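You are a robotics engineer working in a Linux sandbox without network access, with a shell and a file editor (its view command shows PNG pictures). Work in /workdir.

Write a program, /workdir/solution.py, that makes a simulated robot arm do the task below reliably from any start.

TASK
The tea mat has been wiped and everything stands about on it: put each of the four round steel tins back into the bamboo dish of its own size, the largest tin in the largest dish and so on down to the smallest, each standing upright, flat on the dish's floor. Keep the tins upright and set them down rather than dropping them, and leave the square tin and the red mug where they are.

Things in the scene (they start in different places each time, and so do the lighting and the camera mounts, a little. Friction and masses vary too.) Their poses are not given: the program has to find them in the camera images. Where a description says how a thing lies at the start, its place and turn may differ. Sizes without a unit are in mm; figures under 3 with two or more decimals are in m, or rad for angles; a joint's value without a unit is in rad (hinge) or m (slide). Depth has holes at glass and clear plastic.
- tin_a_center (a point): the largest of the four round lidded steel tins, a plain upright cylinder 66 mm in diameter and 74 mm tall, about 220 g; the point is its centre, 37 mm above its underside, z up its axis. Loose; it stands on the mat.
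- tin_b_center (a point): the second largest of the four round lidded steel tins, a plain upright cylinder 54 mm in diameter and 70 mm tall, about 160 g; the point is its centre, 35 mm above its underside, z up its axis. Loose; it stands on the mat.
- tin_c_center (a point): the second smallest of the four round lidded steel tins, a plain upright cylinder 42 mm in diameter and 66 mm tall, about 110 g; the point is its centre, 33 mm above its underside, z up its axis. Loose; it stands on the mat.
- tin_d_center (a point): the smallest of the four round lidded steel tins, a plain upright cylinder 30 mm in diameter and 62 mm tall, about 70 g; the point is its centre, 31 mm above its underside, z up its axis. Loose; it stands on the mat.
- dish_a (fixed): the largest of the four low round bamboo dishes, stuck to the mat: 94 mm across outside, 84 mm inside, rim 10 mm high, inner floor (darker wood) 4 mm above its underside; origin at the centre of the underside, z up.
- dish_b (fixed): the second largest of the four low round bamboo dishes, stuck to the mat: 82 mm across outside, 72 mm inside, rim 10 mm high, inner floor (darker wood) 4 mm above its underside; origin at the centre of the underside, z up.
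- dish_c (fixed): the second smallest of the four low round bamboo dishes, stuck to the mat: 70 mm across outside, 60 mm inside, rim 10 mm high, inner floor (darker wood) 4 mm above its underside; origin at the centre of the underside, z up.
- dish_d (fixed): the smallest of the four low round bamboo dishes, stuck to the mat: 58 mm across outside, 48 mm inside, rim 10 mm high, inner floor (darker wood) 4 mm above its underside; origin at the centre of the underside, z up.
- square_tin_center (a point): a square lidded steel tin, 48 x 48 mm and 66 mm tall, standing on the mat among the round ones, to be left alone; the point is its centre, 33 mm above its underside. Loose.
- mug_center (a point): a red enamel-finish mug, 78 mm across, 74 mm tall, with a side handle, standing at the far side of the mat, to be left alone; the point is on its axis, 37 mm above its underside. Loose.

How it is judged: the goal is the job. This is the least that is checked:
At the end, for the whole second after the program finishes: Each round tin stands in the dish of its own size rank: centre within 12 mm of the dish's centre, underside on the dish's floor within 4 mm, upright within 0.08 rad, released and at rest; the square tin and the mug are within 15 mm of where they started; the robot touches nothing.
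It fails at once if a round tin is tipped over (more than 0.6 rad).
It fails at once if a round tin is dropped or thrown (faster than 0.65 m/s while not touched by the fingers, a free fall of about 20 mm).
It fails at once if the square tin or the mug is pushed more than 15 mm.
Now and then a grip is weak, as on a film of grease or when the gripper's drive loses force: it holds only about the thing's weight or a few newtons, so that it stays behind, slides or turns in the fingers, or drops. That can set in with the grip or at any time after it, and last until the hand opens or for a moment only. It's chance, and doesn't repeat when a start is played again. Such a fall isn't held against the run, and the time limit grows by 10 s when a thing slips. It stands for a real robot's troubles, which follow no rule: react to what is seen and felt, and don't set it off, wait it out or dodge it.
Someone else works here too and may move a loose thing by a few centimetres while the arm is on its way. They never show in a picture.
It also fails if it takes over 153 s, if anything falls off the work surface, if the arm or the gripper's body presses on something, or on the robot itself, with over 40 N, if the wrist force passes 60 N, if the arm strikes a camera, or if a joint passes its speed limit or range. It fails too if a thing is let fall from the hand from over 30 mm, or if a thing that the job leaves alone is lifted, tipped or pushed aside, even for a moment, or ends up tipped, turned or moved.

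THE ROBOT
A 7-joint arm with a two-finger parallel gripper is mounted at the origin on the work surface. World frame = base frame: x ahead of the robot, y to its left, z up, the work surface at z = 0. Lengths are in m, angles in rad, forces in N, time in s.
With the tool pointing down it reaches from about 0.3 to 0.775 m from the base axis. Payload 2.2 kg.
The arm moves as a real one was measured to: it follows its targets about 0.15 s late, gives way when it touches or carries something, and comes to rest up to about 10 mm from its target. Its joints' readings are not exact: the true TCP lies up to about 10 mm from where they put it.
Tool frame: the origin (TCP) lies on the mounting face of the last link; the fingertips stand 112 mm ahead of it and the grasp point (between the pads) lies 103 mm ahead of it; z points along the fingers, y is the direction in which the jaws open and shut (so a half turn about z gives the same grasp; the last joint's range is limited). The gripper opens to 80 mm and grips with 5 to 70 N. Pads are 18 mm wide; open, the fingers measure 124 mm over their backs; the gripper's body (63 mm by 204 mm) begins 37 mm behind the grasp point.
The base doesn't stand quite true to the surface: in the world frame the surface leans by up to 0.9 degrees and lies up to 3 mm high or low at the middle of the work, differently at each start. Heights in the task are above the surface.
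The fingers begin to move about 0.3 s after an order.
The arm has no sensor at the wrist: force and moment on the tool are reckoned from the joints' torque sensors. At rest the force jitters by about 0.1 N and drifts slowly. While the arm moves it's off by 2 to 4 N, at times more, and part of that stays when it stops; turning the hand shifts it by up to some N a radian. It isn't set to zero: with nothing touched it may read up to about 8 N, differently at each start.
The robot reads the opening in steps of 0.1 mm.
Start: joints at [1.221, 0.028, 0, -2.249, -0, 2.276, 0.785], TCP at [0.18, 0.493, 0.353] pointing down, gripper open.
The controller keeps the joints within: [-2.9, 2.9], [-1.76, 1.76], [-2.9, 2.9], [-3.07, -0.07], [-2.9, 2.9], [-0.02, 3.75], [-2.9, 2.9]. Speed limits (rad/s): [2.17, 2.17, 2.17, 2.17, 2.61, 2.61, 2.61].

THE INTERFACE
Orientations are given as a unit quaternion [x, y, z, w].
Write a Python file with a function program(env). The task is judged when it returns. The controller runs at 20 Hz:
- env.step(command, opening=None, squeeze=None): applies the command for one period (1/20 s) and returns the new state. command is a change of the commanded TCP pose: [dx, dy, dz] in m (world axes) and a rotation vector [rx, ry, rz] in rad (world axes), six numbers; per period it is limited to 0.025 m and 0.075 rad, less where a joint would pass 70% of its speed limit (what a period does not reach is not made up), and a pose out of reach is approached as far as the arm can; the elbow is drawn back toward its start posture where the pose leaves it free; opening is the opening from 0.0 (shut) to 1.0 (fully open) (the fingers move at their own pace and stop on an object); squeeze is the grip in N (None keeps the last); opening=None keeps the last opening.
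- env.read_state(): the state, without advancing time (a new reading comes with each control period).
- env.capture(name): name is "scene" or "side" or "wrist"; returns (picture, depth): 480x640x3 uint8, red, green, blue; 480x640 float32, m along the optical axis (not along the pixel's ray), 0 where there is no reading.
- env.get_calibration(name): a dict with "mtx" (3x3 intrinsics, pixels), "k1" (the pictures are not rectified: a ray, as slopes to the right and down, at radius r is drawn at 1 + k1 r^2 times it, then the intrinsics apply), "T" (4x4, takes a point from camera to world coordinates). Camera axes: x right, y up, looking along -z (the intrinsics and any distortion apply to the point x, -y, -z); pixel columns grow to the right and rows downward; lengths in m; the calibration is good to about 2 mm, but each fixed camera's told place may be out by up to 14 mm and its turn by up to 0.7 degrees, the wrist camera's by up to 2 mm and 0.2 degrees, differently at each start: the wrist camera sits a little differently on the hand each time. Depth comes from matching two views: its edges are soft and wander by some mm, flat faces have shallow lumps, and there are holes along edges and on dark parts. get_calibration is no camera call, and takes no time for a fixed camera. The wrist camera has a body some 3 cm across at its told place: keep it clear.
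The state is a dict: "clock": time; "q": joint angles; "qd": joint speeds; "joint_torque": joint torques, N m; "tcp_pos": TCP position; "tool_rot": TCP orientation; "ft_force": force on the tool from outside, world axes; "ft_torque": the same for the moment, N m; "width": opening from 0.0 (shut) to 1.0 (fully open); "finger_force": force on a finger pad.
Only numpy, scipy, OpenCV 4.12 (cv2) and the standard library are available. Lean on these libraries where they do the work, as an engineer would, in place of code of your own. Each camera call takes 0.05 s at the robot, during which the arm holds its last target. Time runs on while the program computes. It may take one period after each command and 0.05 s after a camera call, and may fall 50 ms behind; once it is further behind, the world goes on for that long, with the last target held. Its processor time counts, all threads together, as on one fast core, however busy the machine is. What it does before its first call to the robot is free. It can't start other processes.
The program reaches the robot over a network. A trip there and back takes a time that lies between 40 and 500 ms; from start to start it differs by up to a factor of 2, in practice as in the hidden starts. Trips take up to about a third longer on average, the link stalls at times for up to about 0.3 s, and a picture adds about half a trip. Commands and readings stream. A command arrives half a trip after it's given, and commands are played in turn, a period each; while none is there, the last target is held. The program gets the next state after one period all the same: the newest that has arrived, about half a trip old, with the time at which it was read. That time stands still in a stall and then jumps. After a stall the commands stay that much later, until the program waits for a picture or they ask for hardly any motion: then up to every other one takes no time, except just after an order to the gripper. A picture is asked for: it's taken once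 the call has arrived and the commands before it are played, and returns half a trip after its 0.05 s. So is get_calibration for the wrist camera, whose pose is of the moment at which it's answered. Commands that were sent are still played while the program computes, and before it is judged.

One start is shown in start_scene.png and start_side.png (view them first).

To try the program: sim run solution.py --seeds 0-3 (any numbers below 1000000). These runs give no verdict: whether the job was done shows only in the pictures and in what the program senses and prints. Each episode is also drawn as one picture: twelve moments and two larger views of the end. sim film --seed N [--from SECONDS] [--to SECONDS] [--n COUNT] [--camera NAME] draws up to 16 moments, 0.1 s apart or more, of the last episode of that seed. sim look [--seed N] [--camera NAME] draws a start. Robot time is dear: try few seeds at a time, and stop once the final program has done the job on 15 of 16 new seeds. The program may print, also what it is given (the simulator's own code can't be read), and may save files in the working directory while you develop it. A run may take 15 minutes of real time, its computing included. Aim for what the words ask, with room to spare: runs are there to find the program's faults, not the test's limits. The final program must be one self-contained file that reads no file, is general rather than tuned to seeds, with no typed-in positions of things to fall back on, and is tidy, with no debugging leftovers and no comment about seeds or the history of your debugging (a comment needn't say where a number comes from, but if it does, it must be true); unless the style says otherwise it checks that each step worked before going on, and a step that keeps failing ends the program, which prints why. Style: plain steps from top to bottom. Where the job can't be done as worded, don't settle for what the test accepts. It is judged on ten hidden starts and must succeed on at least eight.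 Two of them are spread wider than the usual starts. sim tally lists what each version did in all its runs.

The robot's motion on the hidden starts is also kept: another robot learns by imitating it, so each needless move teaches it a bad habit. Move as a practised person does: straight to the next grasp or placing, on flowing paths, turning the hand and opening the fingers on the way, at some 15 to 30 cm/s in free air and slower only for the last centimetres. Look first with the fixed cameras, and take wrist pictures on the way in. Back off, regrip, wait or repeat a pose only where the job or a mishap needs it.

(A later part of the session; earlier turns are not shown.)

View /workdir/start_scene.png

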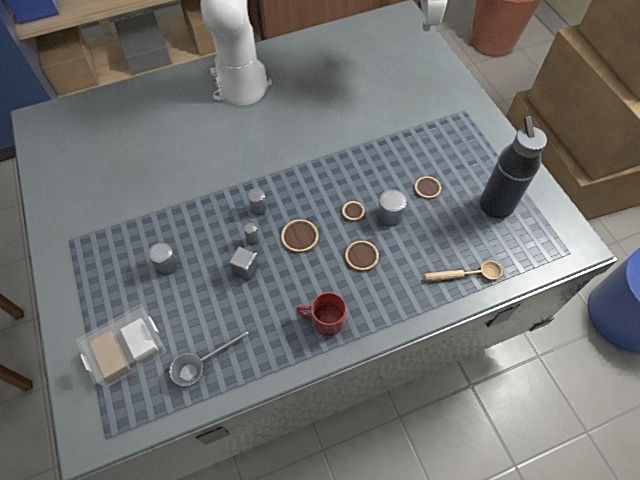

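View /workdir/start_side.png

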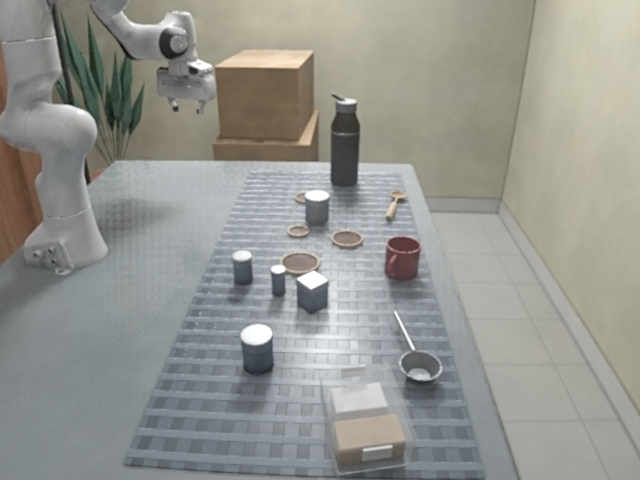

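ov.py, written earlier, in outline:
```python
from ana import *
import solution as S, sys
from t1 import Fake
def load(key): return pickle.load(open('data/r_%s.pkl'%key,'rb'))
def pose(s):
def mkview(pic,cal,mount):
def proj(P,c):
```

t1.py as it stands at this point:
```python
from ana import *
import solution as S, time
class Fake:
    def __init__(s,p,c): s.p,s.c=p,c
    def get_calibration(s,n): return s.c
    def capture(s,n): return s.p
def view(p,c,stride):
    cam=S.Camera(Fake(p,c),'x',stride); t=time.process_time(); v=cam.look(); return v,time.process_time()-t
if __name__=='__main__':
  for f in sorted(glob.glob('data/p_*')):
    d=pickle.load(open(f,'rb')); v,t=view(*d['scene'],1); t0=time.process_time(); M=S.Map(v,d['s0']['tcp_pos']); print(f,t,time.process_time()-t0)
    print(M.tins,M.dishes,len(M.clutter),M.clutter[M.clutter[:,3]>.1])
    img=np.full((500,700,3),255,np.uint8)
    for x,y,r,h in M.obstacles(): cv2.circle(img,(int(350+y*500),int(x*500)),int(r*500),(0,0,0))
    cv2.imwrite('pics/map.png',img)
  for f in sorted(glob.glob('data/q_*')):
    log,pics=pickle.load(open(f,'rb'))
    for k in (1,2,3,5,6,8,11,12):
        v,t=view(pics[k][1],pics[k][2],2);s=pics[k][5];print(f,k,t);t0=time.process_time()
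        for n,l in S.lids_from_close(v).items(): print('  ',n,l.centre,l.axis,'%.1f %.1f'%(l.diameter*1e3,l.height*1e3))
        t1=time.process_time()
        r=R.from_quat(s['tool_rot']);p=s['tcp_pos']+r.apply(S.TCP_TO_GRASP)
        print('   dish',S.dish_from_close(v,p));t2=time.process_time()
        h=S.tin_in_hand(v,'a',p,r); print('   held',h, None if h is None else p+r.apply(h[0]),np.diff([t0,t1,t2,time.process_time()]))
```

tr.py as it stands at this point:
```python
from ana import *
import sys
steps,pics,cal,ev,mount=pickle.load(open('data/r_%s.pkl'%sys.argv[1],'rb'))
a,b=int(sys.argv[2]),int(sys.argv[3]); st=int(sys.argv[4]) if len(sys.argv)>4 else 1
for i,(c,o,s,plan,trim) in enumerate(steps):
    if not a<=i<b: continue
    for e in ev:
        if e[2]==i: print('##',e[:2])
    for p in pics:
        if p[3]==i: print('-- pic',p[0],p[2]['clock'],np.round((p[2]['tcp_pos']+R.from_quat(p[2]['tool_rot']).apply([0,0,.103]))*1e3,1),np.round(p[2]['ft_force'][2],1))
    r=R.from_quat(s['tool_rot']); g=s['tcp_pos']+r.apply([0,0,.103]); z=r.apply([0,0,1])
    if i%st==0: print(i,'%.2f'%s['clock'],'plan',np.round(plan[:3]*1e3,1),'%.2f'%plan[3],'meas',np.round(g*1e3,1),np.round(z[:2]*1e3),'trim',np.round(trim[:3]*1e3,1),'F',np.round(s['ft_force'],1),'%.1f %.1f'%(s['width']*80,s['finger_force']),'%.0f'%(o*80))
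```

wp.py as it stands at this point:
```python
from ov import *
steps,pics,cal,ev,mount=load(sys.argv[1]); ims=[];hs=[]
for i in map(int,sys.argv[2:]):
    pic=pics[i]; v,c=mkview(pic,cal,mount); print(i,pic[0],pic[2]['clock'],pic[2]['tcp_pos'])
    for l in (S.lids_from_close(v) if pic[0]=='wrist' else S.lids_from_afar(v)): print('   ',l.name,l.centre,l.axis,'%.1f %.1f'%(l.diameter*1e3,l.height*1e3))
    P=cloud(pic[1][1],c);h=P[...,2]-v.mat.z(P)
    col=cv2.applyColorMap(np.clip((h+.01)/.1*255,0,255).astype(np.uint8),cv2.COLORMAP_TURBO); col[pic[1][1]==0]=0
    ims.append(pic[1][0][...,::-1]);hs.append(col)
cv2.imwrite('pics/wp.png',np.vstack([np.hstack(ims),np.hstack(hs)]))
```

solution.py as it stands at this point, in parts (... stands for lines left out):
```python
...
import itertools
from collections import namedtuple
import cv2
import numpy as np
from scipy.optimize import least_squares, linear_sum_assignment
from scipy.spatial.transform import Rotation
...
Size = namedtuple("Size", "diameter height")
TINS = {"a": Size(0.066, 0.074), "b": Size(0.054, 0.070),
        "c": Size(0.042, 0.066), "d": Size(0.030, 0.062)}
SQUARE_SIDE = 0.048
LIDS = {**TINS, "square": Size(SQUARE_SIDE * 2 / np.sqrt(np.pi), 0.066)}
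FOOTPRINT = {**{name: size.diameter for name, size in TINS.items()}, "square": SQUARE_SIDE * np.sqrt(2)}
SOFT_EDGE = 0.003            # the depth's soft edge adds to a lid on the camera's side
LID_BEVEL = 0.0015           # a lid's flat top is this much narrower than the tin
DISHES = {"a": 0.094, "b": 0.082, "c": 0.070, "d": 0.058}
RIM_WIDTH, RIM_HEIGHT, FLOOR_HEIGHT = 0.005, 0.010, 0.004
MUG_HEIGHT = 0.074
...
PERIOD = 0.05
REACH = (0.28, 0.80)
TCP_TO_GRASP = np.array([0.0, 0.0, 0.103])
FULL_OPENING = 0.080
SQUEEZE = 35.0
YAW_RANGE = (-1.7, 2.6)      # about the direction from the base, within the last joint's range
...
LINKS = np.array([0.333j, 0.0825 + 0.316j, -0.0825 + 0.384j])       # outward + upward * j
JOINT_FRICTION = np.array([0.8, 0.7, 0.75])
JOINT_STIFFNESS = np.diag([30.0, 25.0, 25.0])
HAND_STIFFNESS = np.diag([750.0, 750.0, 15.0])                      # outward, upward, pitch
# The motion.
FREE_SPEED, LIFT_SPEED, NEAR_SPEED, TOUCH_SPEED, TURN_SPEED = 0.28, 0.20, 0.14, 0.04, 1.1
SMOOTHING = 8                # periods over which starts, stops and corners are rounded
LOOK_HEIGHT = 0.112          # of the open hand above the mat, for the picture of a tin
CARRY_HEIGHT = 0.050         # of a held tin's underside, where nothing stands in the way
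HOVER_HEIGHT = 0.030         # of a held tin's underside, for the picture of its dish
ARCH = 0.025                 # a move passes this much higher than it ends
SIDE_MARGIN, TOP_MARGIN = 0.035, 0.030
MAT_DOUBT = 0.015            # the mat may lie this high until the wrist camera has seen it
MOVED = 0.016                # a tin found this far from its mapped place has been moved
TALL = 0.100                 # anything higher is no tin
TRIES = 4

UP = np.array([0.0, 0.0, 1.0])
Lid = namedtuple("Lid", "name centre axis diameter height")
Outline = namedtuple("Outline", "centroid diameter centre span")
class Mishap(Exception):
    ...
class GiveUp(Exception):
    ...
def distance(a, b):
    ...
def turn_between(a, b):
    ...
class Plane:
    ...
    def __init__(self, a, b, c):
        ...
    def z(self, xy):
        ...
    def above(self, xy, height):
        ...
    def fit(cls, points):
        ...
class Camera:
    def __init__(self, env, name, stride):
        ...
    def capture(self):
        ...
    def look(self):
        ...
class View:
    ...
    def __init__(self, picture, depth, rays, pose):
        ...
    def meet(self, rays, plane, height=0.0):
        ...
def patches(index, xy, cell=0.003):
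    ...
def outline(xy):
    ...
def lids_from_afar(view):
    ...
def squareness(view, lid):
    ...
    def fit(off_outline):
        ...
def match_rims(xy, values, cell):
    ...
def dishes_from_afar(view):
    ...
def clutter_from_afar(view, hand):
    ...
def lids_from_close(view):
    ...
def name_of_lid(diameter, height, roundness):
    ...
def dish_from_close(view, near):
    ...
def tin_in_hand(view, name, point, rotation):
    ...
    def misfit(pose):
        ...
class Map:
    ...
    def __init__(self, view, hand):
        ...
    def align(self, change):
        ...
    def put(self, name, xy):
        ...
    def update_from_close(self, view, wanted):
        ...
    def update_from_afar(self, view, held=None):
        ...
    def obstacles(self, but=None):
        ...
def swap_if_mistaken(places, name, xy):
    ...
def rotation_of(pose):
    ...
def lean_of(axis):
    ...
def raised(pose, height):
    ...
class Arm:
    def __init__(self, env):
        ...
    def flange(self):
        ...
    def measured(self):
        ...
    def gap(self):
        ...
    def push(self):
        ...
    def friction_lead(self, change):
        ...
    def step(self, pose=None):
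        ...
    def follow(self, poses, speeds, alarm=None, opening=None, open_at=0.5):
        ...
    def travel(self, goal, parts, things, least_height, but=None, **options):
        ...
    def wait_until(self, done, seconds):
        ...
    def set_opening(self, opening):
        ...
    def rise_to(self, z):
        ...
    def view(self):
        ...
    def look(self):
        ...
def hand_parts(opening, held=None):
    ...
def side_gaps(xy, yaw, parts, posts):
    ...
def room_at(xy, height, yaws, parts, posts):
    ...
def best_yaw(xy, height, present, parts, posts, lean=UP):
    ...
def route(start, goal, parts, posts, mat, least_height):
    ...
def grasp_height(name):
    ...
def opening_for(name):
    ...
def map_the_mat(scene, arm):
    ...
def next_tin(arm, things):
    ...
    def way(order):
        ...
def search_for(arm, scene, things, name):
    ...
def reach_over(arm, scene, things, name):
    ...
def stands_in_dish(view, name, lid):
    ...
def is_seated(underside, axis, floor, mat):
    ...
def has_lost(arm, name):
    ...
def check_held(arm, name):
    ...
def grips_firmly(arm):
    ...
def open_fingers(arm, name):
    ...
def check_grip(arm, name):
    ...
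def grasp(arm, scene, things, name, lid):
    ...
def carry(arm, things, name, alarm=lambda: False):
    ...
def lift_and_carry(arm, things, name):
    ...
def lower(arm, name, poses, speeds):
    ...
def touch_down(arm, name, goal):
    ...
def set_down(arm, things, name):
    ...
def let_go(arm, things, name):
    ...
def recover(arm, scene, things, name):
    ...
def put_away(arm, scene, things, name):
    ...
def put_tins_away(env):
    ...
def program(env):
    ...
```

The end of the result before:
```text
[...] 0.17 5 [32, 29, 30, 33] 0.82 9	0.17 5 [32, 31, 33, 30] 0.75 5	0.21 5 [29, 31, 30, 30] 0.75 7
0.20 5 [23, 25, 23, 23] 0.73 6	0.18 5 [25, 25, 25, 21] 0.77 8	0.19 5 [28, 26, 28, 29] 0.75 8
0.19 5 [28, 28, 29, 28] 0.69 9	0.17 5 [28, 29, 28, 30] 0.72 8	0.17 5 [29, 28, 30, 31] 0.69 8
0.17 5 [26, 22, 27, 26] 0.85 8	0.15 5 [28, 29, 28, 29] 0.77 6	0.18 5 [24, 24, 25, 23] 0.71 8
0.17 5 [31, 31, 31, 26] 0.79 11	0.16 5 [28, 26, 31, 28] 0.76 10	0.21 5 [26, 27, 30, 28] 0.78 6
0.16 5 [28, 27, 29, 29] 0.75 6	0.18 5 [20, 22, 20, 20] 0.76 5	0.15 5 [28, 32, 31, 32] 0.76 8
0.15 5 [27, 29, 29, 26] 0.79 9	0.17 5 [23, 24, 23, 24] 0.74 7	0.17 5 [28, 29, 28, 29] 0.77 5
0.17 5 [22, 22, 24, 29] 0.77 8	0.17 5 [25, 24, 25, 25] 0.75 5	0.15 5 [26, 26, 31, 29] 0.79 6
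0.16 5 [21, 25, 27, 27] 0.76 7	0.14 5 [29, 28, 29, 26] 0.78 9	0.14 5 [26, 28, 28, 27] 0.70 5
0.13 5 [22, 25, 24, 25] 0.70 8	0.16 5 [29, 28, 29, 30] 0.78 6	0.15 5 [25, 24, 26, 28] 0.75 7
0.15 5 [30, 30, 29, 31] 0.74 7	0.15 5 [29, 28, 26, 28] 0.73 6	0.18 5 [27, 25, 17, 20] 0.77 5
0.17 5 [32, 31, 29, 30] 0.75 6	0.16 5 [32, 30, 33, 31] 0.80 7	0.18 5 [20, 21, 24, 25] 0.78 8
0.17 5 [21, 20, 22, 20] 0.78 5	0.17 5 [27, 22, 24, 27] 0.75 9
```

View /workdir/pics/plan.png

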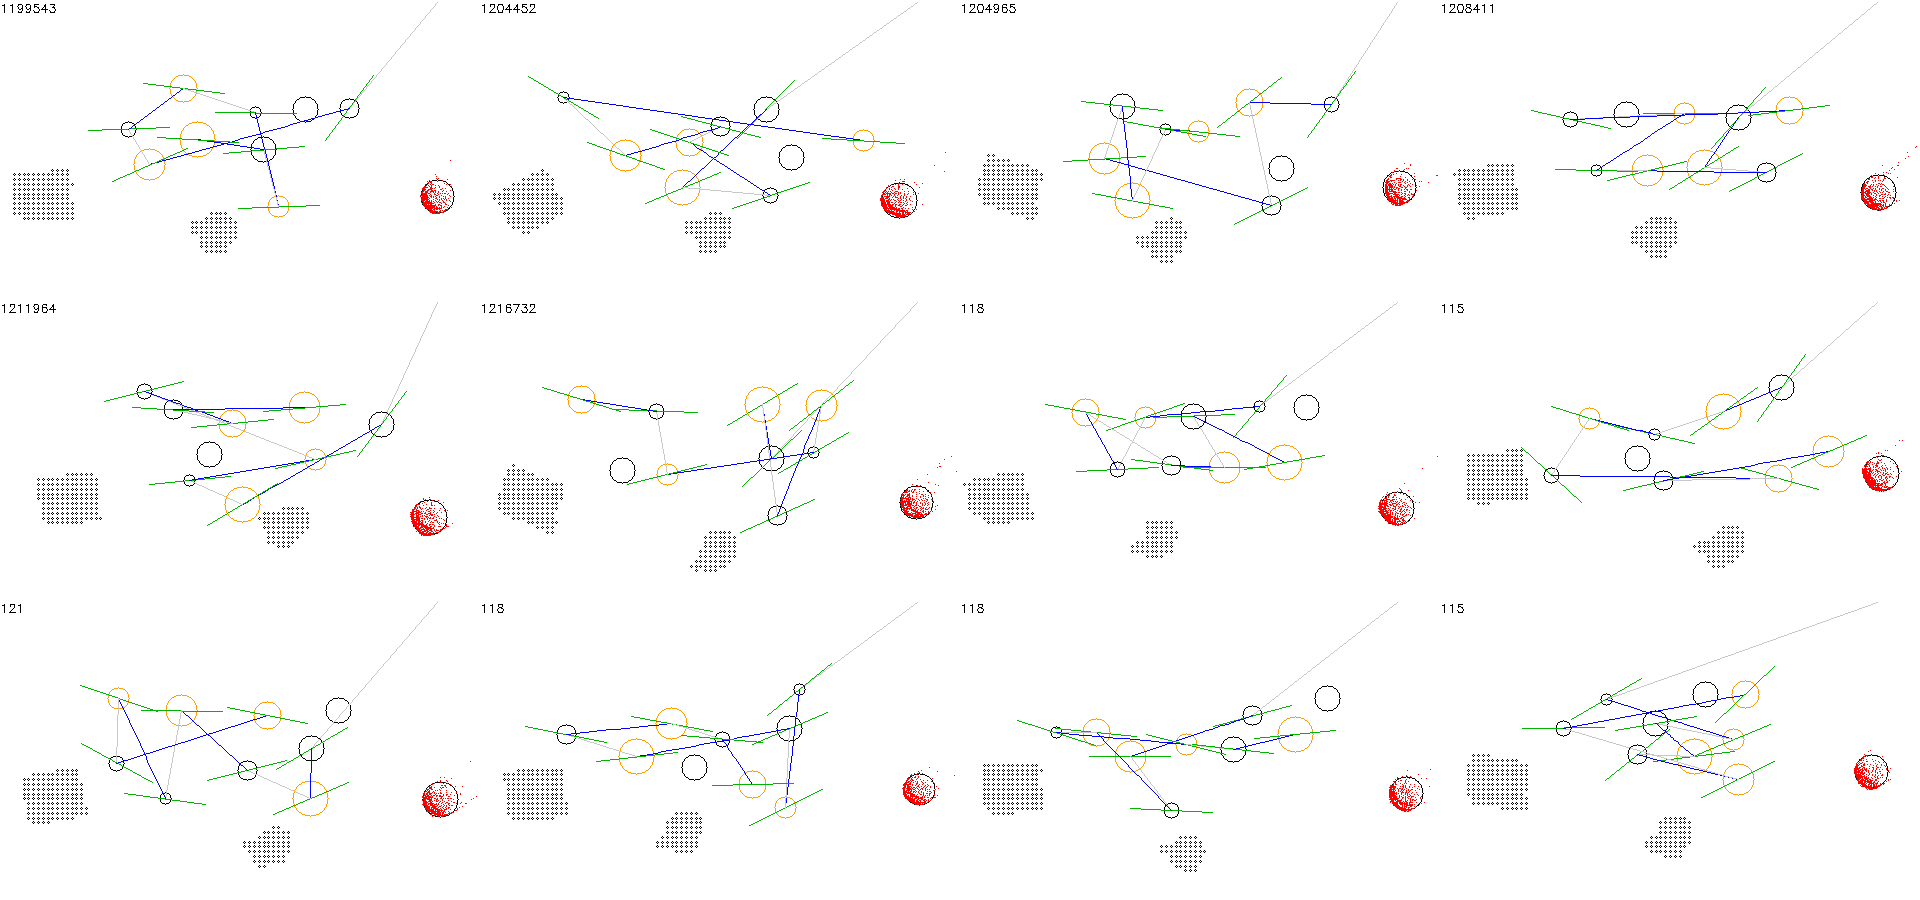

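```bash
cd /workdir; cat > t7.py <<'E'
from ov import *
from t1 import view
items=[(f,)+tuple(pickle.load(open(f,'rb'))['scene']) for f in sorted(glob.glob('data/s_*')+glob.glob('data/p_*'))]
o=[]
for f,p,c in items:
    v,t=view(p,c,1); C=S.clutter_from_afar(v,np.array([.18,.49])); o.append((int(((C[:,3]<.1)&(C[:,1]>-.33)).sum()),int((C[:,3]>.1).sum())))
print(o)
E
python3 t7.py; rm data/r_*; cat solution.py rec.txt > dev.py; sim run dev.py --seeds 12-19 | grep -v "held\|seated? False\|stands in its\|drawn"
```

```text
[(74, 1), (67, 1), (82, 1), (66, 1), (66, 1), (84, 1), (65, 1), (67, 1), (66, 1), (77, 1), (82, 1), (63, 1), (66, 1), (75, 1), (67, 1), (66, 1), (66, 1), (72, 1), (61, 1), (67, 1), (81, 1), (74, 1), (68, 1), (63, 1), (72, 1), (71, 1), (71, 1), (82, 1), (67, 1), (64, 1), (67, 1), (63, 1), (71, 1), (77, 1), (70, 1), (63, 1)]
seed 12: ran (36.92 s, 0.06 s of it while the program computed)
  peaks (forces smoothed over 0.04 s; joint_speed as a share of its limit): {'wrist_N': 8.52, 'joint_speed': 0.52}
  printed:
    2.9 d at [511.7, 330.0, 70.2] off [-4.2, 5.4] yaw 0.94 room [38.0]
       grasp err [-0.5, 0.7, 0.4, 12.1, 9.5, 4.6] gap 29.1
       seated? True [0.4, -0.8, 0.1] tilt 0.014 F 0.3
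    9.7 c at [442.5, 123.0, 73.4] off [-6.0, 1.2] yaw 0.56 room [38.0]
       grasp err [0.5, -0.6, -0.2, 4.4, -6.2, -4.1] gap 41.2
    the grip on tin c went weak; gripping anew
    tin c slipped out of the fingers; trying again
    13.9 c at [448.1, 124.1, 73.5] off [5.5, 1.0] yaw 0.42 room [38.0]
       grasp err [1.2, -0.4, -0.4, -0.5, -6.3, -3.9] gap 41.2
       seated? True [-0.0, 0.6, 0.4] tilt 0.005 F -0.6
    21.1 b at [512.7, -79.1, 80.7] off [-8.0, -3.0] yaw 0.31 room [25.4]
       grasp err [0.6, 0.4, -0.3, -1.4, -0.3, 0.1] gap 53.1
       seated? True [-2.5, 1.3, 0.4] tilt 0.015 F -0.0
    28.3 a at [444.4, -167.2, 83.8] off [-6.7, 2.1] yaw -0.05 room [91.3]
       grasp err [0.9, -0.9, -0.9, 0.7, -6.8, 0.7] gap 65.1
       seated? True [-1.5, 0.3, 0.6] tilt 0.011 F -1.4
    done: all four tins stand in their dishes
    key 1166254 lag 7 weak [(183, 11.5, 16.9)]
seed 13: ran (41.67 s, 0.15 s of it while the program computed)
  peaks (forces smoothed over 0.04 s; joint_speed as a share of its limit): {'wrist_N': 7.5, 'joint_speed': 0.48}; upsets: ['tin_a was moved 32 mm at 2.5 s']
  printed:
    3.3 d at [398.4, 211.7, 73.3] off [4.0, 3.0] yaw 0.86 room [58.4]
       grasp err [0.2, 0.6, -0.4, 1.9, 0.4, 0.2] gap 29.1
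       seated? True [1.5, -0.4, 0.1] tilt 0.010 F 2.1
    11.0 c at [556.9, 317.6, 78.5] off [-6.9, 7.3] yaw 0.57 room [70.8]
       grasp err [-0.2, -1.1, 0.7, -1.3, -1.9, 3.3] gap 41.2
       seated? True [0.3, 2.4, 0.2] tilt 0.021 F 2.5
    20.7 a at [551.1, 84.8, 85.1] off [-5.1, 7.4] yaw -0.20 room [38.0]
       grasp err [0.6, 0.1, 0.7, 5.3, 1.6, 0.2] gap 65.1
    the grip on tin a went weak; gripping anew
       seated? True [-2.4, -0.6, 0.5] tilt 0.007 F -0.1
    32.1 b at [587.2, -81.9, 79.7] off [-7.8, 3.6] yaw -0.17 room [38.0]
       grasp err [-0.1, -0.4, -0.5, 9.9, 1.0, -4.0] gap 53.1
       seated? True [-1.3, -0.8, 0.3] tilt 0.009 F 1.1
    done: all four tins stand in their dishes
    key 1202660 lag 7 weak []
seed 14: ran (35.17 s, 0.13 s of it while the program computed)
  peaks (forces smoothed over 0.04 s; joint_speed as a share of its limit): {'wrist_N': 6.92, 'joint_speed': 0.49}
  printed:
    2.9 d at [417.8, 297.0, 68.3] off [7.1, -4.1] yaw 0.93 room [41.3]
       grasp err [-0.1, 0.5, -0.0, -2.4, -0.7, -0.9] gap 29.1
       seated? True [1.0, 2.0, -0.1] tilt 0.012 F 0.2
    11.6 a at [533.3, -10.9, 82.8] off [-2.8, 6.4] yaw 0.65 room [20.9]
       grasp err [0.5, -1.4, 0.1, 15.2, 5.4, -3.0] gap 65.1
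       seated? True [-0.9, 0.1, 0.3] tilt 0.008 F -0.3
    19.0 b at [464.4, -126.4, 79.0] off [-6.6, 7.1] yaw 0.56 room [14.0]
       grasp err [-0.0, -1.8, -0.4, 22.2, 3.6, -0.9] gap 53.1
       seated? True [-2.3, -0.4, -0.2] tilt 0.015 F 0.3
    26.8 c at [528.2, 81.7, 74.1] off [-4.6, 5.8] yaw 0.29 room [28.5]
       grasp err [1.0, -0.5, -0.5, -1.0, 3.0, -2.1] gap 41.2
       seated? True [-2.8, -1.0, -0.1] tilt 0.012 F -0.1
    done: all four tins stand in their dishes
    key 1181134 lag 7 weak []
seed 15: ran (36.73 s, 0.14 s of it while the program computed)
  peaks (forces smoothed over 0.04 s; joint_speed as a share of its limit): {'wrist_N': 7.02, 'joint_speed': 0.37}
  printed:
    3.6 b at [489.4, 17.4, 76.9] off [3.0, -3.1] yaw 0.73 room [38.0]
       grasp err [-0.1, 0.5, 0.4, -0.5, 1.6, -0.5] gap 53.1
       seated? True [1.9, -1.8, 0.2] tilt 0.006 F 1.9
    11.2 d at [559.1, 54.4, 70.2] off [-3.2, 0.3] yaw 0.25 room [23.7]
       grasp err [0.2, 0.1, 0.2, -7.4, -1.7, -3.5] gap 29.1
       seated? True [0.3, -1.1, 0.1] tilt 0.006 F 1.3
    18.9 a at [432.0, -379.8, 77.8] off [-6.6, -2.9] yaw -0.32 room [46.0]
       grasp err [0.2, -0.1, 0.4, -8.4, -0.3, -1.1] gap 65.1
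       seated? True [-1.1, -1.3, 0.5] tilt 0.013 F -0.1
    27.6 c at [609.3, -203.5, 73.4] off [-4.5, -3.7] yaw -0.18 room [38.8]
       grasp err [0.1, -0.2, 0.0, -1.2, -5.2, 1.9] gap 41.2
       seated? True [0.7, 0.4, -0.0] tilt 0.013 F 2.4
    done: all four tins stand in their dishes
    key 1168772 lag 7 weak []
seed 16: ran (37.4 s, 0.19 s of it while the program computed)
  peaks (forces smoothed over 0.04 s; joint_speed as a share of its limit): {'wrist_N': 7.51, 'joint_speed': 0.45}; upsets: ['tin_a was moved 20 mm at 1.8 s']
  printed:
    3.2 a at [448.7, 199.4, 85.6] off [15.6, -15.3] yaw 0.91 room [244.8]
       grasp err [0.2, 0.4, -0.2, -0.3, -1.0, -0.8] gap 65.1
       seated? True [1.7, -1.7, 0.4] tilt 0.013 F 1.6
    10.8 c at [421.8, -211.2, 79.8] off [-11.3, 4.5] yaw 0.09 room [46.0]
       grasp err [0.5, 0.1, -0.4, -8.6, -4.3, 2.8] gap 41.2
       seated? True [-0.0, -0.5, 0.3] tilt 0.013 F 1.0
    19.9 d at [513.6, -190.0, 76.7] off [-6.9, -2.5] yaw 0.19 room [23.2]
       grasp err [0.2, 0.2, 0.1, -1.2, -0.7, 0.7] gap 29.2
       seated? True [-0.9, -0.6, 0.1] tilt 0.013 F 2.2
    28.0 b at [596.1, -161.0, 85.0] off [-4.1, -2.3] yaw 0.91 room [24.2]
       grasp err [0.7, 1.6, 0.1, 2.4, 3.2, -0.8] gap 53.1
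       seated? True [0.5, -0.6, 0.3] tilt 0.016 F 1.6
    done: all four tins stand in their dishes
    key 1201676 lag 7 weak []
seed 17: ran (35.28 s, 0.05 s of it while the program computed)
  peaks (forces smoothed over 0.04 s; joint_speed as a share of its limit): {'wrist_N': 7.95, 'joint_speed': 0.4}
  printed:
    3.8 a at [656.2, 168.3, 88.9] off [-4.0, 2.9] yaw 0.78 room [65.2]
       grasp err [-0.0, 1.2, 0.1, -0.8, 10.5, 2.9] gap 65.1
       seated? True [-0.2, 0.9, 0.6] tilt 0.012 F -1.0
    11.9 d at [511.4, -280.3, 69.6] off [-4.6, 3.8] yaw -0.03 room [51.4]
       grasp err [0.4, 0.1, -0.2, -3.8, -0.2, -4.5] gap 29.1
       seated? True [-0.7, -0.5, -0.1] tilt 0.012 F -0.1
    19.2 b at [403.8, -154.3, 77.4] off [-9.0, 3.0] yaw -0.22 room [84.0]
       grasp err [0.7, -0.8, -0.9, 0.7, -7.7, 3.0] gap 53.1
       seated? True [1.4, -1.3, 0.4] tilt 0.005 F -0.2
    26.6 c at [557.4, 96.0, 78.3] off [-6.0, 2.0] yaw -0.01 room [52.3]
       grasp err [0.0, -0.3, 0.5, 1.7, 1.3, 0.4] gap 41.2
       seated? True [0.2, -0.5, 0.0] tilt 0.006 F -0.8
    done: all four tins stand in their dishes
    key 1185652 lag 7 weak []
seed 18: ran (36.98 s, 0.11 s of it while the program computed)
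  peaks (forces smoothed over 0.04 s; joint_speed as a share of its limit): {'wrist_N': 7.41, 'joint_speed': 0.34}; upsets: ['tin_a was moved 35 mm at 1.9 s']
  printed:
    3.2 a at [476.5, 286.1, 84.7] off [18.9, 10.9] yaw 0.92 room [90.0]
       grasp err [1.0, 0.4, -1.7, -1.3, -2.6, -5.1] gap 65.1
       seated? True [1.3, -1.6, 0.3] tilt 0.020 F 1.5
    10.8 c at [642.4, 300.5, 82.6] off [0.4, 4.5] yaw 0.65 room [54.0]
       grasp err [-0.4, -0.2, 0.5, 3.8, -0.3, 1.6] gap 41.2
       seated? True [0.6, 1.8, 0.2] tilt 0.012 F 1.3
    20.6 b at [552.6, 25.1, 81.9] off [-7.2, 13.1] yaw 0.08 room [38.0]
       grasp err [0.4, -0.0, 0.3, 0.2, 2.2, -2.2] gap 53.1
       seated? True [0.4, -0.5, 0.3] tilt 0.008 F 1.3
    28.2 d at [468.3, 12.6, 72.4] off [-6.7, 6.5] yaw 0.30 room [28.5]
       grasp err [0.2, -0.4, -0.2, 14.5, 0.7, 0.6] gap 29.1
       seated? True [-0.6, -0.2, -0.0] tilt 0.002 F 1.0
    done: all four tins stand in their dishes
    key 1171679 lag 7 weak []
seed 19: ran (39.89 s, 0.12 s of it while the program computed)
  peaks (forces smoothed over 0.04 s; joint_speed as a share of its limit): {'wrist_N': 6.79, 'joint_speed': 0.28}
  printed:
    3.4 b at [407.5, 142.8, 77.8] off [13.2, -0.2] yaw 0.80 room [110.0]
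       grasp err [0.1, 0.5, -0.6, 1.3, 2.4, 1.6] gap 53.1
       seated? True [-0.8, -1.1, -0.0] tilt 0.020 F 2.1
    11.5 a at [471.1, -279.1, 80.6] off [-9.8, -3.5] yaw 0.11 room [40.9]
       grasp err [0.9, 0.3, -0.2, -14.2, 1.0, -1.2] gap 65.1
       seated? True [0.1, -0.1, 0.4] tilt 0.010 F 2.8
    20.3 d at [532.6, -209.3, 70.0] off [-9.1, -7.0] yaw -0.68 room [21.4]
       grasp err [0.6, 0.7, 0.1, -16.6, -0.2, -0.5] gap 29.1
       seated? True [-0.7, -2.1, 0.1] tilt 0.015 F 2.6
    30.0 c at [693.3, -135.5, 77.3] off [-10.1, -1.8] yaw -0.22 room [41.9]
       grasp err [0.3, -0.3, -0.2, 0.5, -7.4, 2.4] gap 41.2
       seated? True [-1.2, -1.5, 0.0] tilt 0.020 F 2.7
    done: all four tins stand in their dishes
    key 1189994 lag 7 weak [(74, 5.3, 29.7)]
8 run
```

```bash
cd /workdir; python3 tr.py 1166254 180 235 2 | cut -c1-170; sed -i 's/SIDE_MARGIN, TOP_MARGIN = 0.035, 0.030/SIDE_MARGIN, TOP_MARGIN = 0.045, 0.030/' solution.py
cat > inj.txt <<'E'
_done=set()
def _HOOK(r,c,o,q):
    e=[x for x in r.ev if x[0]=='carry']
    if e and r.ev[-1][0]=='carry' and len(e)==1:
        k=len(r.steps)-e[-1][2]
        if 12<=k<17: o=min(1.,(TINS[e[-1][1][0]].diameter+.006)/.08)
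    return c,o,q
_put=put_away
def put_away(*a):
    _put(*a); raise GiveUp('test over')
E
cat solution.py rec.txt inj.txt > inj.py; sim run inj.py --seeds 12-17 | grep -v "drawn"
```

```text
180 11.30 plan [442.9 121.8  58.7] 0.57 meas [443.4 122.1  55.1] [ 34. -12.] trim [0. 0. 0.] F [-0.6  1.7  0.8] 41.2 35.0 0
182 11.40 plan [442.9 121.8  66.5] 0.57 meas [443.4 122.1  55.1] [ 34. -12.] trim [0. 0. 0.] F [-0.9  1.5  1.6] 41.2 35.0 0
184 11.51 plan [443.1 122.   78.9] 0.56 meas [443.4 122.1  55.1] [ 34. -11.] trim [0. 0. 0.] F [-0.2  1.6  0.1] 41.5 11.6 0
186 11.61 plan [443.1 122.   84.2] 0.56 meas [443.5 122.1  55.2] [ 34. -11.] trim [0. 0. 0.] F [-0.5  1.7 -1.2] 41.5 11.0 0
188 11.71 plan [443.1 122.   84.2] 0.56 meas [444.5 122.6  58.2] [37. -9.] trim [0. 0. 0.] F [-0.3  2.3 -2.7] 41.5 11.0 0
190 11.80 plan [443.1 122.   84.2] 0.56 meas [445.9 123.6  66.4] [37. -7.] trim [0. 0. 0.] F [ 0.7  3.5 -1.5] 41.5 11.0 0
192 11.90 plan [443.1 122.   84.2] 0.56 meas [446.8 124.6  77.4] [37. -3.] trim [0. 0. 0.] F [ 1.3  4.  -1.1] 41.2 11.0 0
194 12.01 plan [443.1 122.   84.1] 0.56 meas [445.1 124.2  83.6] [35. -2.] trim [0. 0. 0.] F [ 2.1  3.7 -0.3] 30.5 0.0 0
196 12.10 plan [443.1 122.   83.8] 0.56 meas [443.4 123.4  84.3] [34. -1.] trim [0. 0. 0.] F [ 1.7  3.5 -1. ] 12.2 0.0 0
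## ('recover', ['c'])
## ('reach_over', ['c'])
-- pic scene 12.4583 [441.9 122.7  83.3] -1.1
198 12.51 plan [443.1 122.   84. ] 0.56 meas [441.9 122.7  83.3] [31. -2.] trim [0. 0. 0.] F [ 1.9  3.2 -1. ] 0.4 0.0 0
200 12.61 plan [443.1 122.   88.1] 0.56 meas [441.9 122.7  83.3] [31. -1.] trim [0. 0. 0.] F [ 1.8  3.2 -1.2] 0.4 0.0 0
202 12.69 plan [443.1 122.  100.1] 0.56 meas [441.9 122.7  83.3] [31. -1.] trim [0. 0. 0.] F [ 1.7  3.3 -1.2] 0.4 0.0 0
204 12.81 plan [443.  122.3 117.7] 0.53 meas [441.9 122.8  83.3] [31. -1.] trim [0. 0. 0.] F [ 1.7  3.4 -1.2] 0.4 0.0 0
206 12.88 plan [442.9 122.7 130.8] 0.47 meas [442.  122.9  83.7] [31. -1.] trim [0. 0. 0.] F [ 1.5  3.5 -1.8] 0.4 0.0 0
208 13.01 plan [442.7 123.  131.9] 0.42 meas [443.5 123.6  90.9] [34.  1.] trim [0. 0. 0.] F [ 0.9  4.1 -2.5] 0.4 0.0 72
210 13.11 plan [442.7 123.  125.3] 0.41 meas [445.2 124.8 104.9] [36.  4.] trim [0. 0. 0.] F [0.  4.5 0. ] 0.4 0.0 72
212 13.21 plan [442.7 123.  120.3] 0.41 meas [445.6 125.6 118.6] [35.  6.] trim [0. 0. 0.] F [ 0.7  3.7 -0.6] 0.4 0.0 72
214 13.31 plan [442.7 123.  118.6] 0.41 meas [445.  126.  129.4] [33.  6.] trim [0. 0. 0.] F [ 0.3  4.6 -0.4] 0.4 0.0 72
216 13.40 plan [442.7 123.  118.3] 0.41 meas [444.8 126.1 132.9] [34.  6.] trim [0. 0. 0.] F [ 1.4  4.8 -0.1] 0.4 0.0 72
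218 13.51 plan [442.7 123.  118.3] 0.41 meas [442.4 125.3 128.1] [25.  2.] trim [0. 0. 0.] F [0.2 4.3 0.2] 0.5 0.0 72
## ('grasp', ['c'])
-- pic wrist 13.8833 [442.  124.  116.2] 0.6
220 13.99 plan [442.  124.  116.2] 0.42 meas [442.4 124.  116.5] [23. -1.] trim [ 0.7 -1.   2.1] F [0.6 3.8 0.6] 44.9 0.0 72
222 14.09 plan [442.  124.  116.2] 0.42 meas [442.4 124.1 116.5] [23. -1.] trim [ 0.7 -1.   2.1] F [0.4 3.8 0.6] 54.9 0.0 72
224 14.19 plan [442.  124.  116.2] 0.42 meas [442.4 124.1 116.5] [23. -1.] trim [ 0.7 -1.   2.1] F [0.4 3.8 0.7] 64.9 0.0 72
226 14.28 plan [442.4 124.  115.3] 0.42 meas [442.4 124.2 116.5] [23. -1.] trim [ 0.7 -1.   2.1] F [0.5 3.8 0.6] 70.8 0.0 72
228 14.38 plan [444.3 123.9 110.2] 0.42 meas [442.4 124.2 116.5] [23. -1.] trim [ 0.7 -1.   2.1] F [0.5 3.9 0.7] 71.8 0.0 72
230 14.49 plan [446.9 123.8  99.6] 0.42 meas [442.4 124.2 116.5] [23. -1.] trim [ 0.7 -1.   2.1] F [0.4 3.7 0.7] 72.0 0.0 72
232 14.58 plan [448.3 123.8  86.1] 0.42 meas [442.5 124.1 116.5] [23. -1.] trim [ 0.7 -1.   2.1] F [0.4 4.  0.6] 72.0 0.0 72
234 14.68 plan [448.5 123.8  72.4] 0.42 meas [443.1 123.8 115. ] [26. -2.] trim [ 0.7 -1.   2.1] F [0.6 4.3 1. ] 72.0 0.0 72
seed 12: ran (11.56 s, 0.06 s of it while the program computed)
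  peaks (forces smoothed over 0.04 s; joint_speed as a share of its limit): {'wrist_N': 2.44, 'joint_speed': 0.51}
  printed:
    2.9 d at [511.7, 330.0, 70.2] off [-4.2, 5.4] yaw 0.94 room [38.0]
       grasp err [-0.5, 0.7, 0.4, 12.1, 9.5, 4.6] gap 29.1
    tin d slipped out of the fingers; trying again
    stopped: tin d is nowhere to be seen standing
    key 1166254 lag 7 weak []
seed 13: ran (12.87 s, 0.05 s of it while the program computed)
  peaks (forces smoothed over 0.04 s; joint_speed as a share of its limit): {'wrist_N': 2.87, 'joint_speed': 0.56}; upsets: ['tin_a was moved 32 mm at 2.4 s']
  printed:
    3.2 d at [398.4, 211.6, 73.3] off [4.0, 2.9] yaw 0.86 room [58.4]
       grasp err [0.2, 0.6, -0.5, 1.9, 0.4, 0.2] gap 29.1
    tin d slipped out of the fingers; trying again
    stopped: tin d is nowhere to be seen standing
    key 1202660 lag 7 weak []
seed 14: ran (16.23 s, 0.06 s of it while the program computed)
  peaks (forces smoothed over 0.04 s; joint_speed as a share of its limit): {'wrist_N': 5.73, 'joint_speed': 0.3}
  printed:
    2.9 d at [417.7, 297.2, 68.5] off [7.1, -3.9] yaw 0.93 room [41.3]
       grasp err [-0.1, 0.5, -0.0, -2.3, -0.7, -0.8] gap 29.1
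    tin d slipped out of the fingers; trying again
    8.6 d at [463.1, 170.2, 69.3] off [0.3, -2.9] yaw 0.42 room [33.8]
       grasp err [1.0, -1.6, -0.3, -1.4, -6.7, -2.5] gap 29.1
       held ([-2.8, 0.8, 48.5], 19.8)
       seated? False [-1.1, 7.1, 22.3] tilt 0.021 F -0.3
       held ([-3.3, 0.7, 48.5], 28.3)
       seated? True [-0.4, 1.9, -0.0] tilt 0.011 F -0.3
    stopped: test over
    key 1181134 lag 7 weak []
seed 15: ran (16.37 s, 0.05 s of it while the program computed)
  peaks (forces smoothed over 0.04 s; joint_speed as a share of its limit): {'wrist_N': 4.75, 'joint_speed': 0.43}
  printed:
    3.6 b at [489.4, 17.2, 77.0] off [3.0, -3.3] yaw 0.73 room [38.0]
       grasp err [-0.2, 0.6, 0.4, -0.2, 1.5, -0.3] gap 53.1
    tin b slipped out of the fingers; trying again
    stopped: could not line up with tin b
    key 1168772 lag 7 weak []
seed 16: ran (16.27 s, 0.05 s of it while the program computed)
  peaks (forces smoothed over 0.04 s; joint_speed as a share of its limit): {'wrist_N': 6.33, 'joint_speed': 0.33}; upsets: ['tin_a was moved 20 mm at 1.8 s']
  printed:
    3.1 a at [448.7, 199.2, 85.6] off [15.6, -15.5] yaw 0.91 room [244.8]
       grasp err [0.2, 0.5, -0.2, -0.1, -1.0, -0.9] gap 65.1
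    tin a slipped out of the fingers; trying again
    9.8 a at [459.9, 51.5, 85.7] off [-34.5, 88.6] yaw 0.17 room [128.0]
       grasp err [0.9, -1.0, -0.5, 0.5, -7.3, -2.9] gap 65.1
       held ([-3.0, 0.1, 51.5], 20.5)
       seated? False [7.0, 2.5, 21.7] tilt 0.030 F -1.2
       held ([-3.5, 0.2, 51.5], 29.1)
       seated? True [1.3, -0.8, 0.6] tilt 0.006 F 2.0
    stopped: test over
    key 1201676 lag 7 weak []
seed 17: ran (15.98 s, 0.06 s of it while the program computed)
  peaks (forces smoothed over 0.04 s; joint_speed as a share of its limit): {'wrist_N': 3.28, 'joint_speed': 0.35}
  printed:
    3.8 a at [656.2, 168.5, 89.0] off [-4.0, 3.1] yaw 0.78 room [65.2]
       grasp err [-0.1, 1.1, 0.1, -0.8, 10.4, 2.9] gap 65.1
    tin a slipped out of the fingers; trying again
    stopped: could not line up with tin a
    key 1185652 lag 7 weak []
6 run
```

```bash
cd /workdir; python3 - <<'E'
import cv2,glob,numpy as np,os
ims=[]
for s in (12,13,15,17):
    f=max(glob.glob('pics/film_*_%d.png'%s),key=os.path.getmtime); im=cv2.imread(f); ims.append(im[675:])
cv2.imwrite('pics/m.png',np.vstack(ims))
E
python3 wp.py 1168772 3 4 5;  python3 wp.py 1185652 3 4 5 >/tmp/o; cat /tmp/o
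```

View /workdir/pics/m.png

```text
3 scene 7.3417 [0.5722 0.2342 0.1876]
    None [ 0.4298 -0.3641  0.0613] [0. 0. 1.] 67.2 76.9
    None [0.4898 0.1936 0.051 ] [0. 0. 1.] 46.9 55.7
    None [0.5562 0.059  0.0589] [0. 0. 1.] 28.1 65.6
    None [ 0.6027 -0.1977  0.0562] [0. 0. 1.] 41.1 67.2
    None [ 0.6257 -0.0218  0.0548] [0. 0. 1.] 55.0 62.2
4 wrist 8.9833 [0.4913 0.1884 0.2213]
    square [0.4936 0.1985 0.0619] [ 0.0819 -0.0215  0.9964] 52.1 53.3
    None [0.5488 0.0637 0.0709] [-0.2902  0.3262  0.8997] 11.8 62.5
5 wrist 10.975 [ 0.6283 -0.0167  0.2229]
    None [0.5642 0.0614 0.0694] [0.1821 0.2651 0.9469] 14.6 62.3
    None [ 0.6035 -0.191   0.0738] [0.0008 0.1436 0.9896] 23.4 66.4
    square [ 0.6332 -0.0269  0.0747] [-0.0144 -0.001   0.9999] 53.9 66.3
3 scene 7.425 [ 0.6689 -0.1582  0.2459]
    None [ 0.4086 -0.1704  0.0741] [0. 0. 1.] 22.4 75.3
    None [0.4458 0.1662 0.071 ] [0. 0. 1.] 52.5 67.7
    None [ 0.5166 -0.2759  0.0603] [0. 0. 1.] 28.7 61.7
    None [0.5631 0.0972 0.0707] [0. 0. 1.] 36.3 67.0
4 wrist 8.8917 [ 0.666  -0.0768  0.2264]
    None [0.5554 0.0827 0.0738] [ 0.0403 -0.1195  0.992 ] 23.5 66.2
    None [ 0.6113 -0.0249  0.0741] [ 0.0079 -0.0324  0.9994] 43.7 64.9
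5 wrist 10.35 [ 0.6098 -0.0239  0.2228]
    c [0.5568 0.0935 0.0757] [-0.0095  0.0039  0.9999] 42.8 66.7
    square [ 0.5989 -0.036   0.0752] [ 0.0369 -0.0698  0.9969] 57.5 64.9
```

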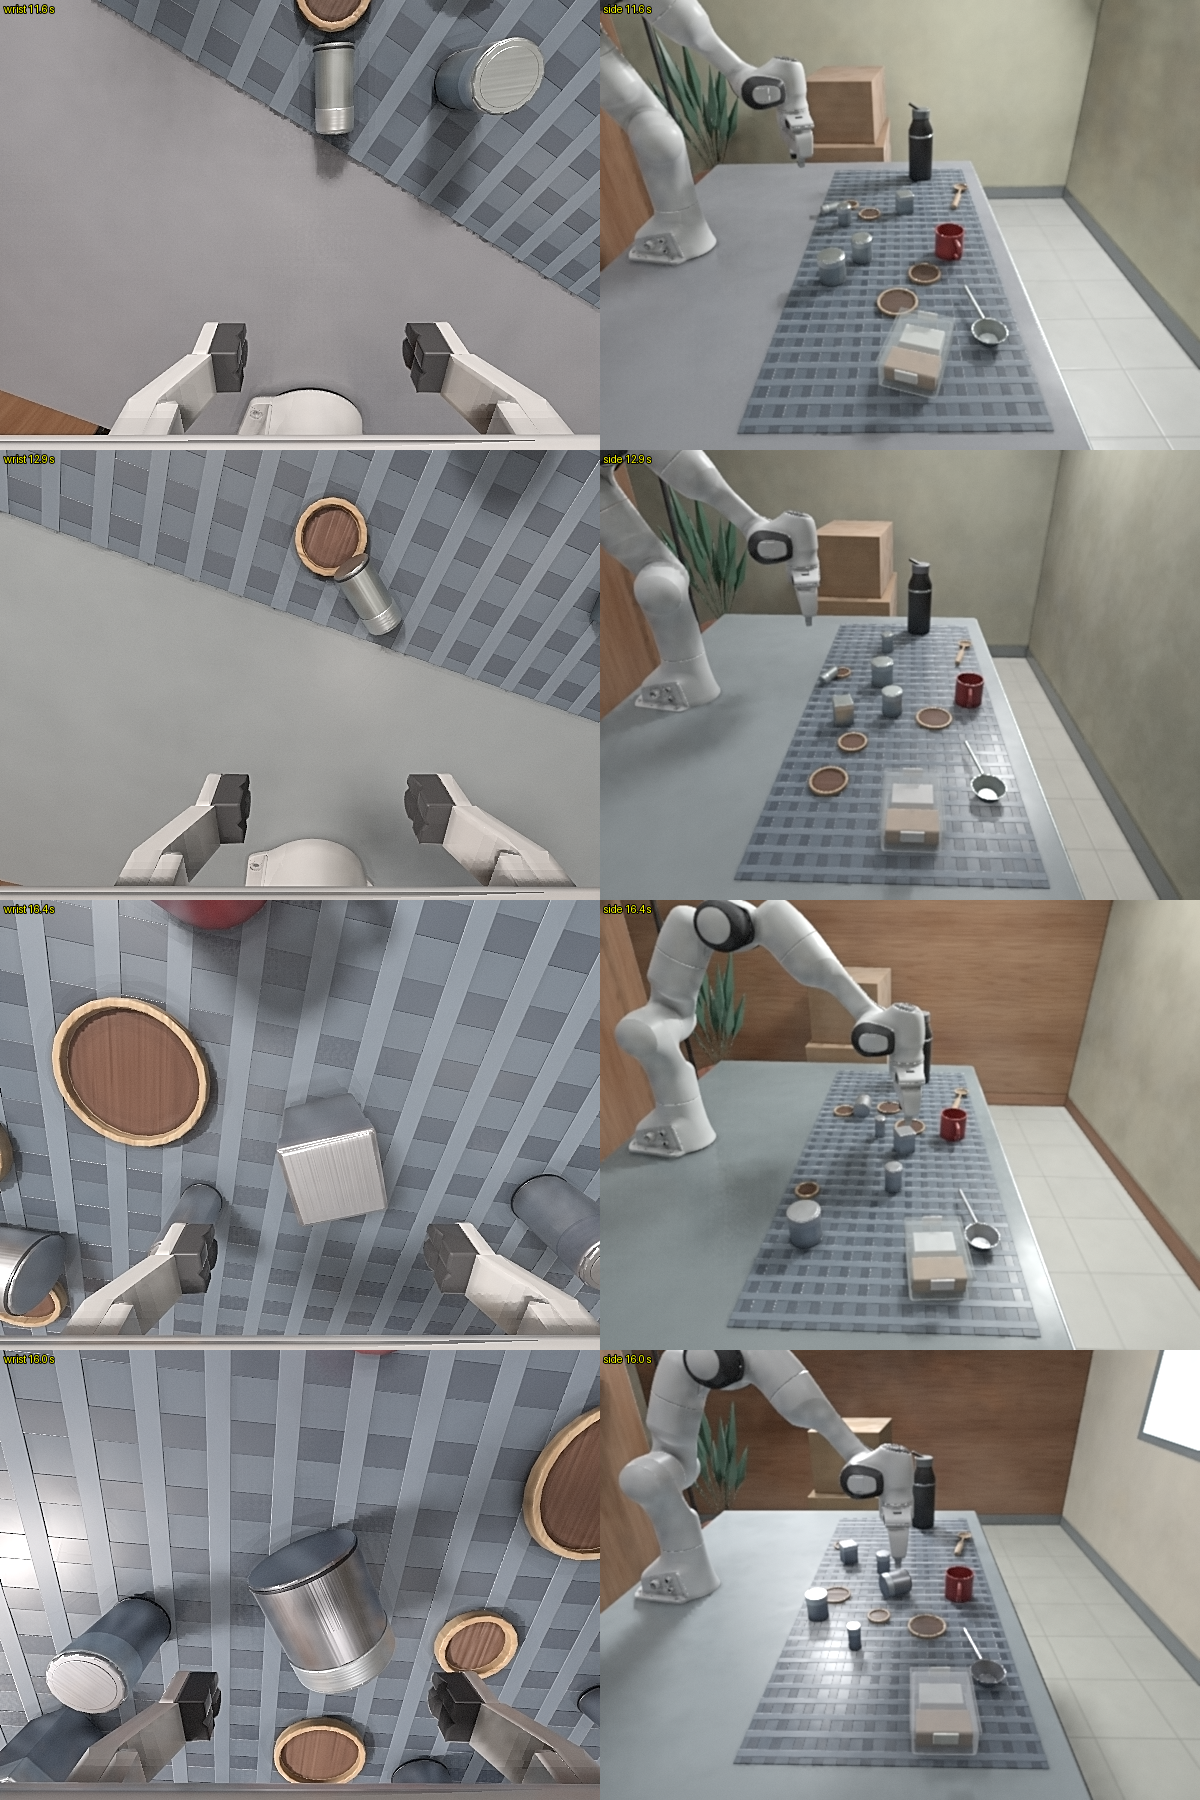

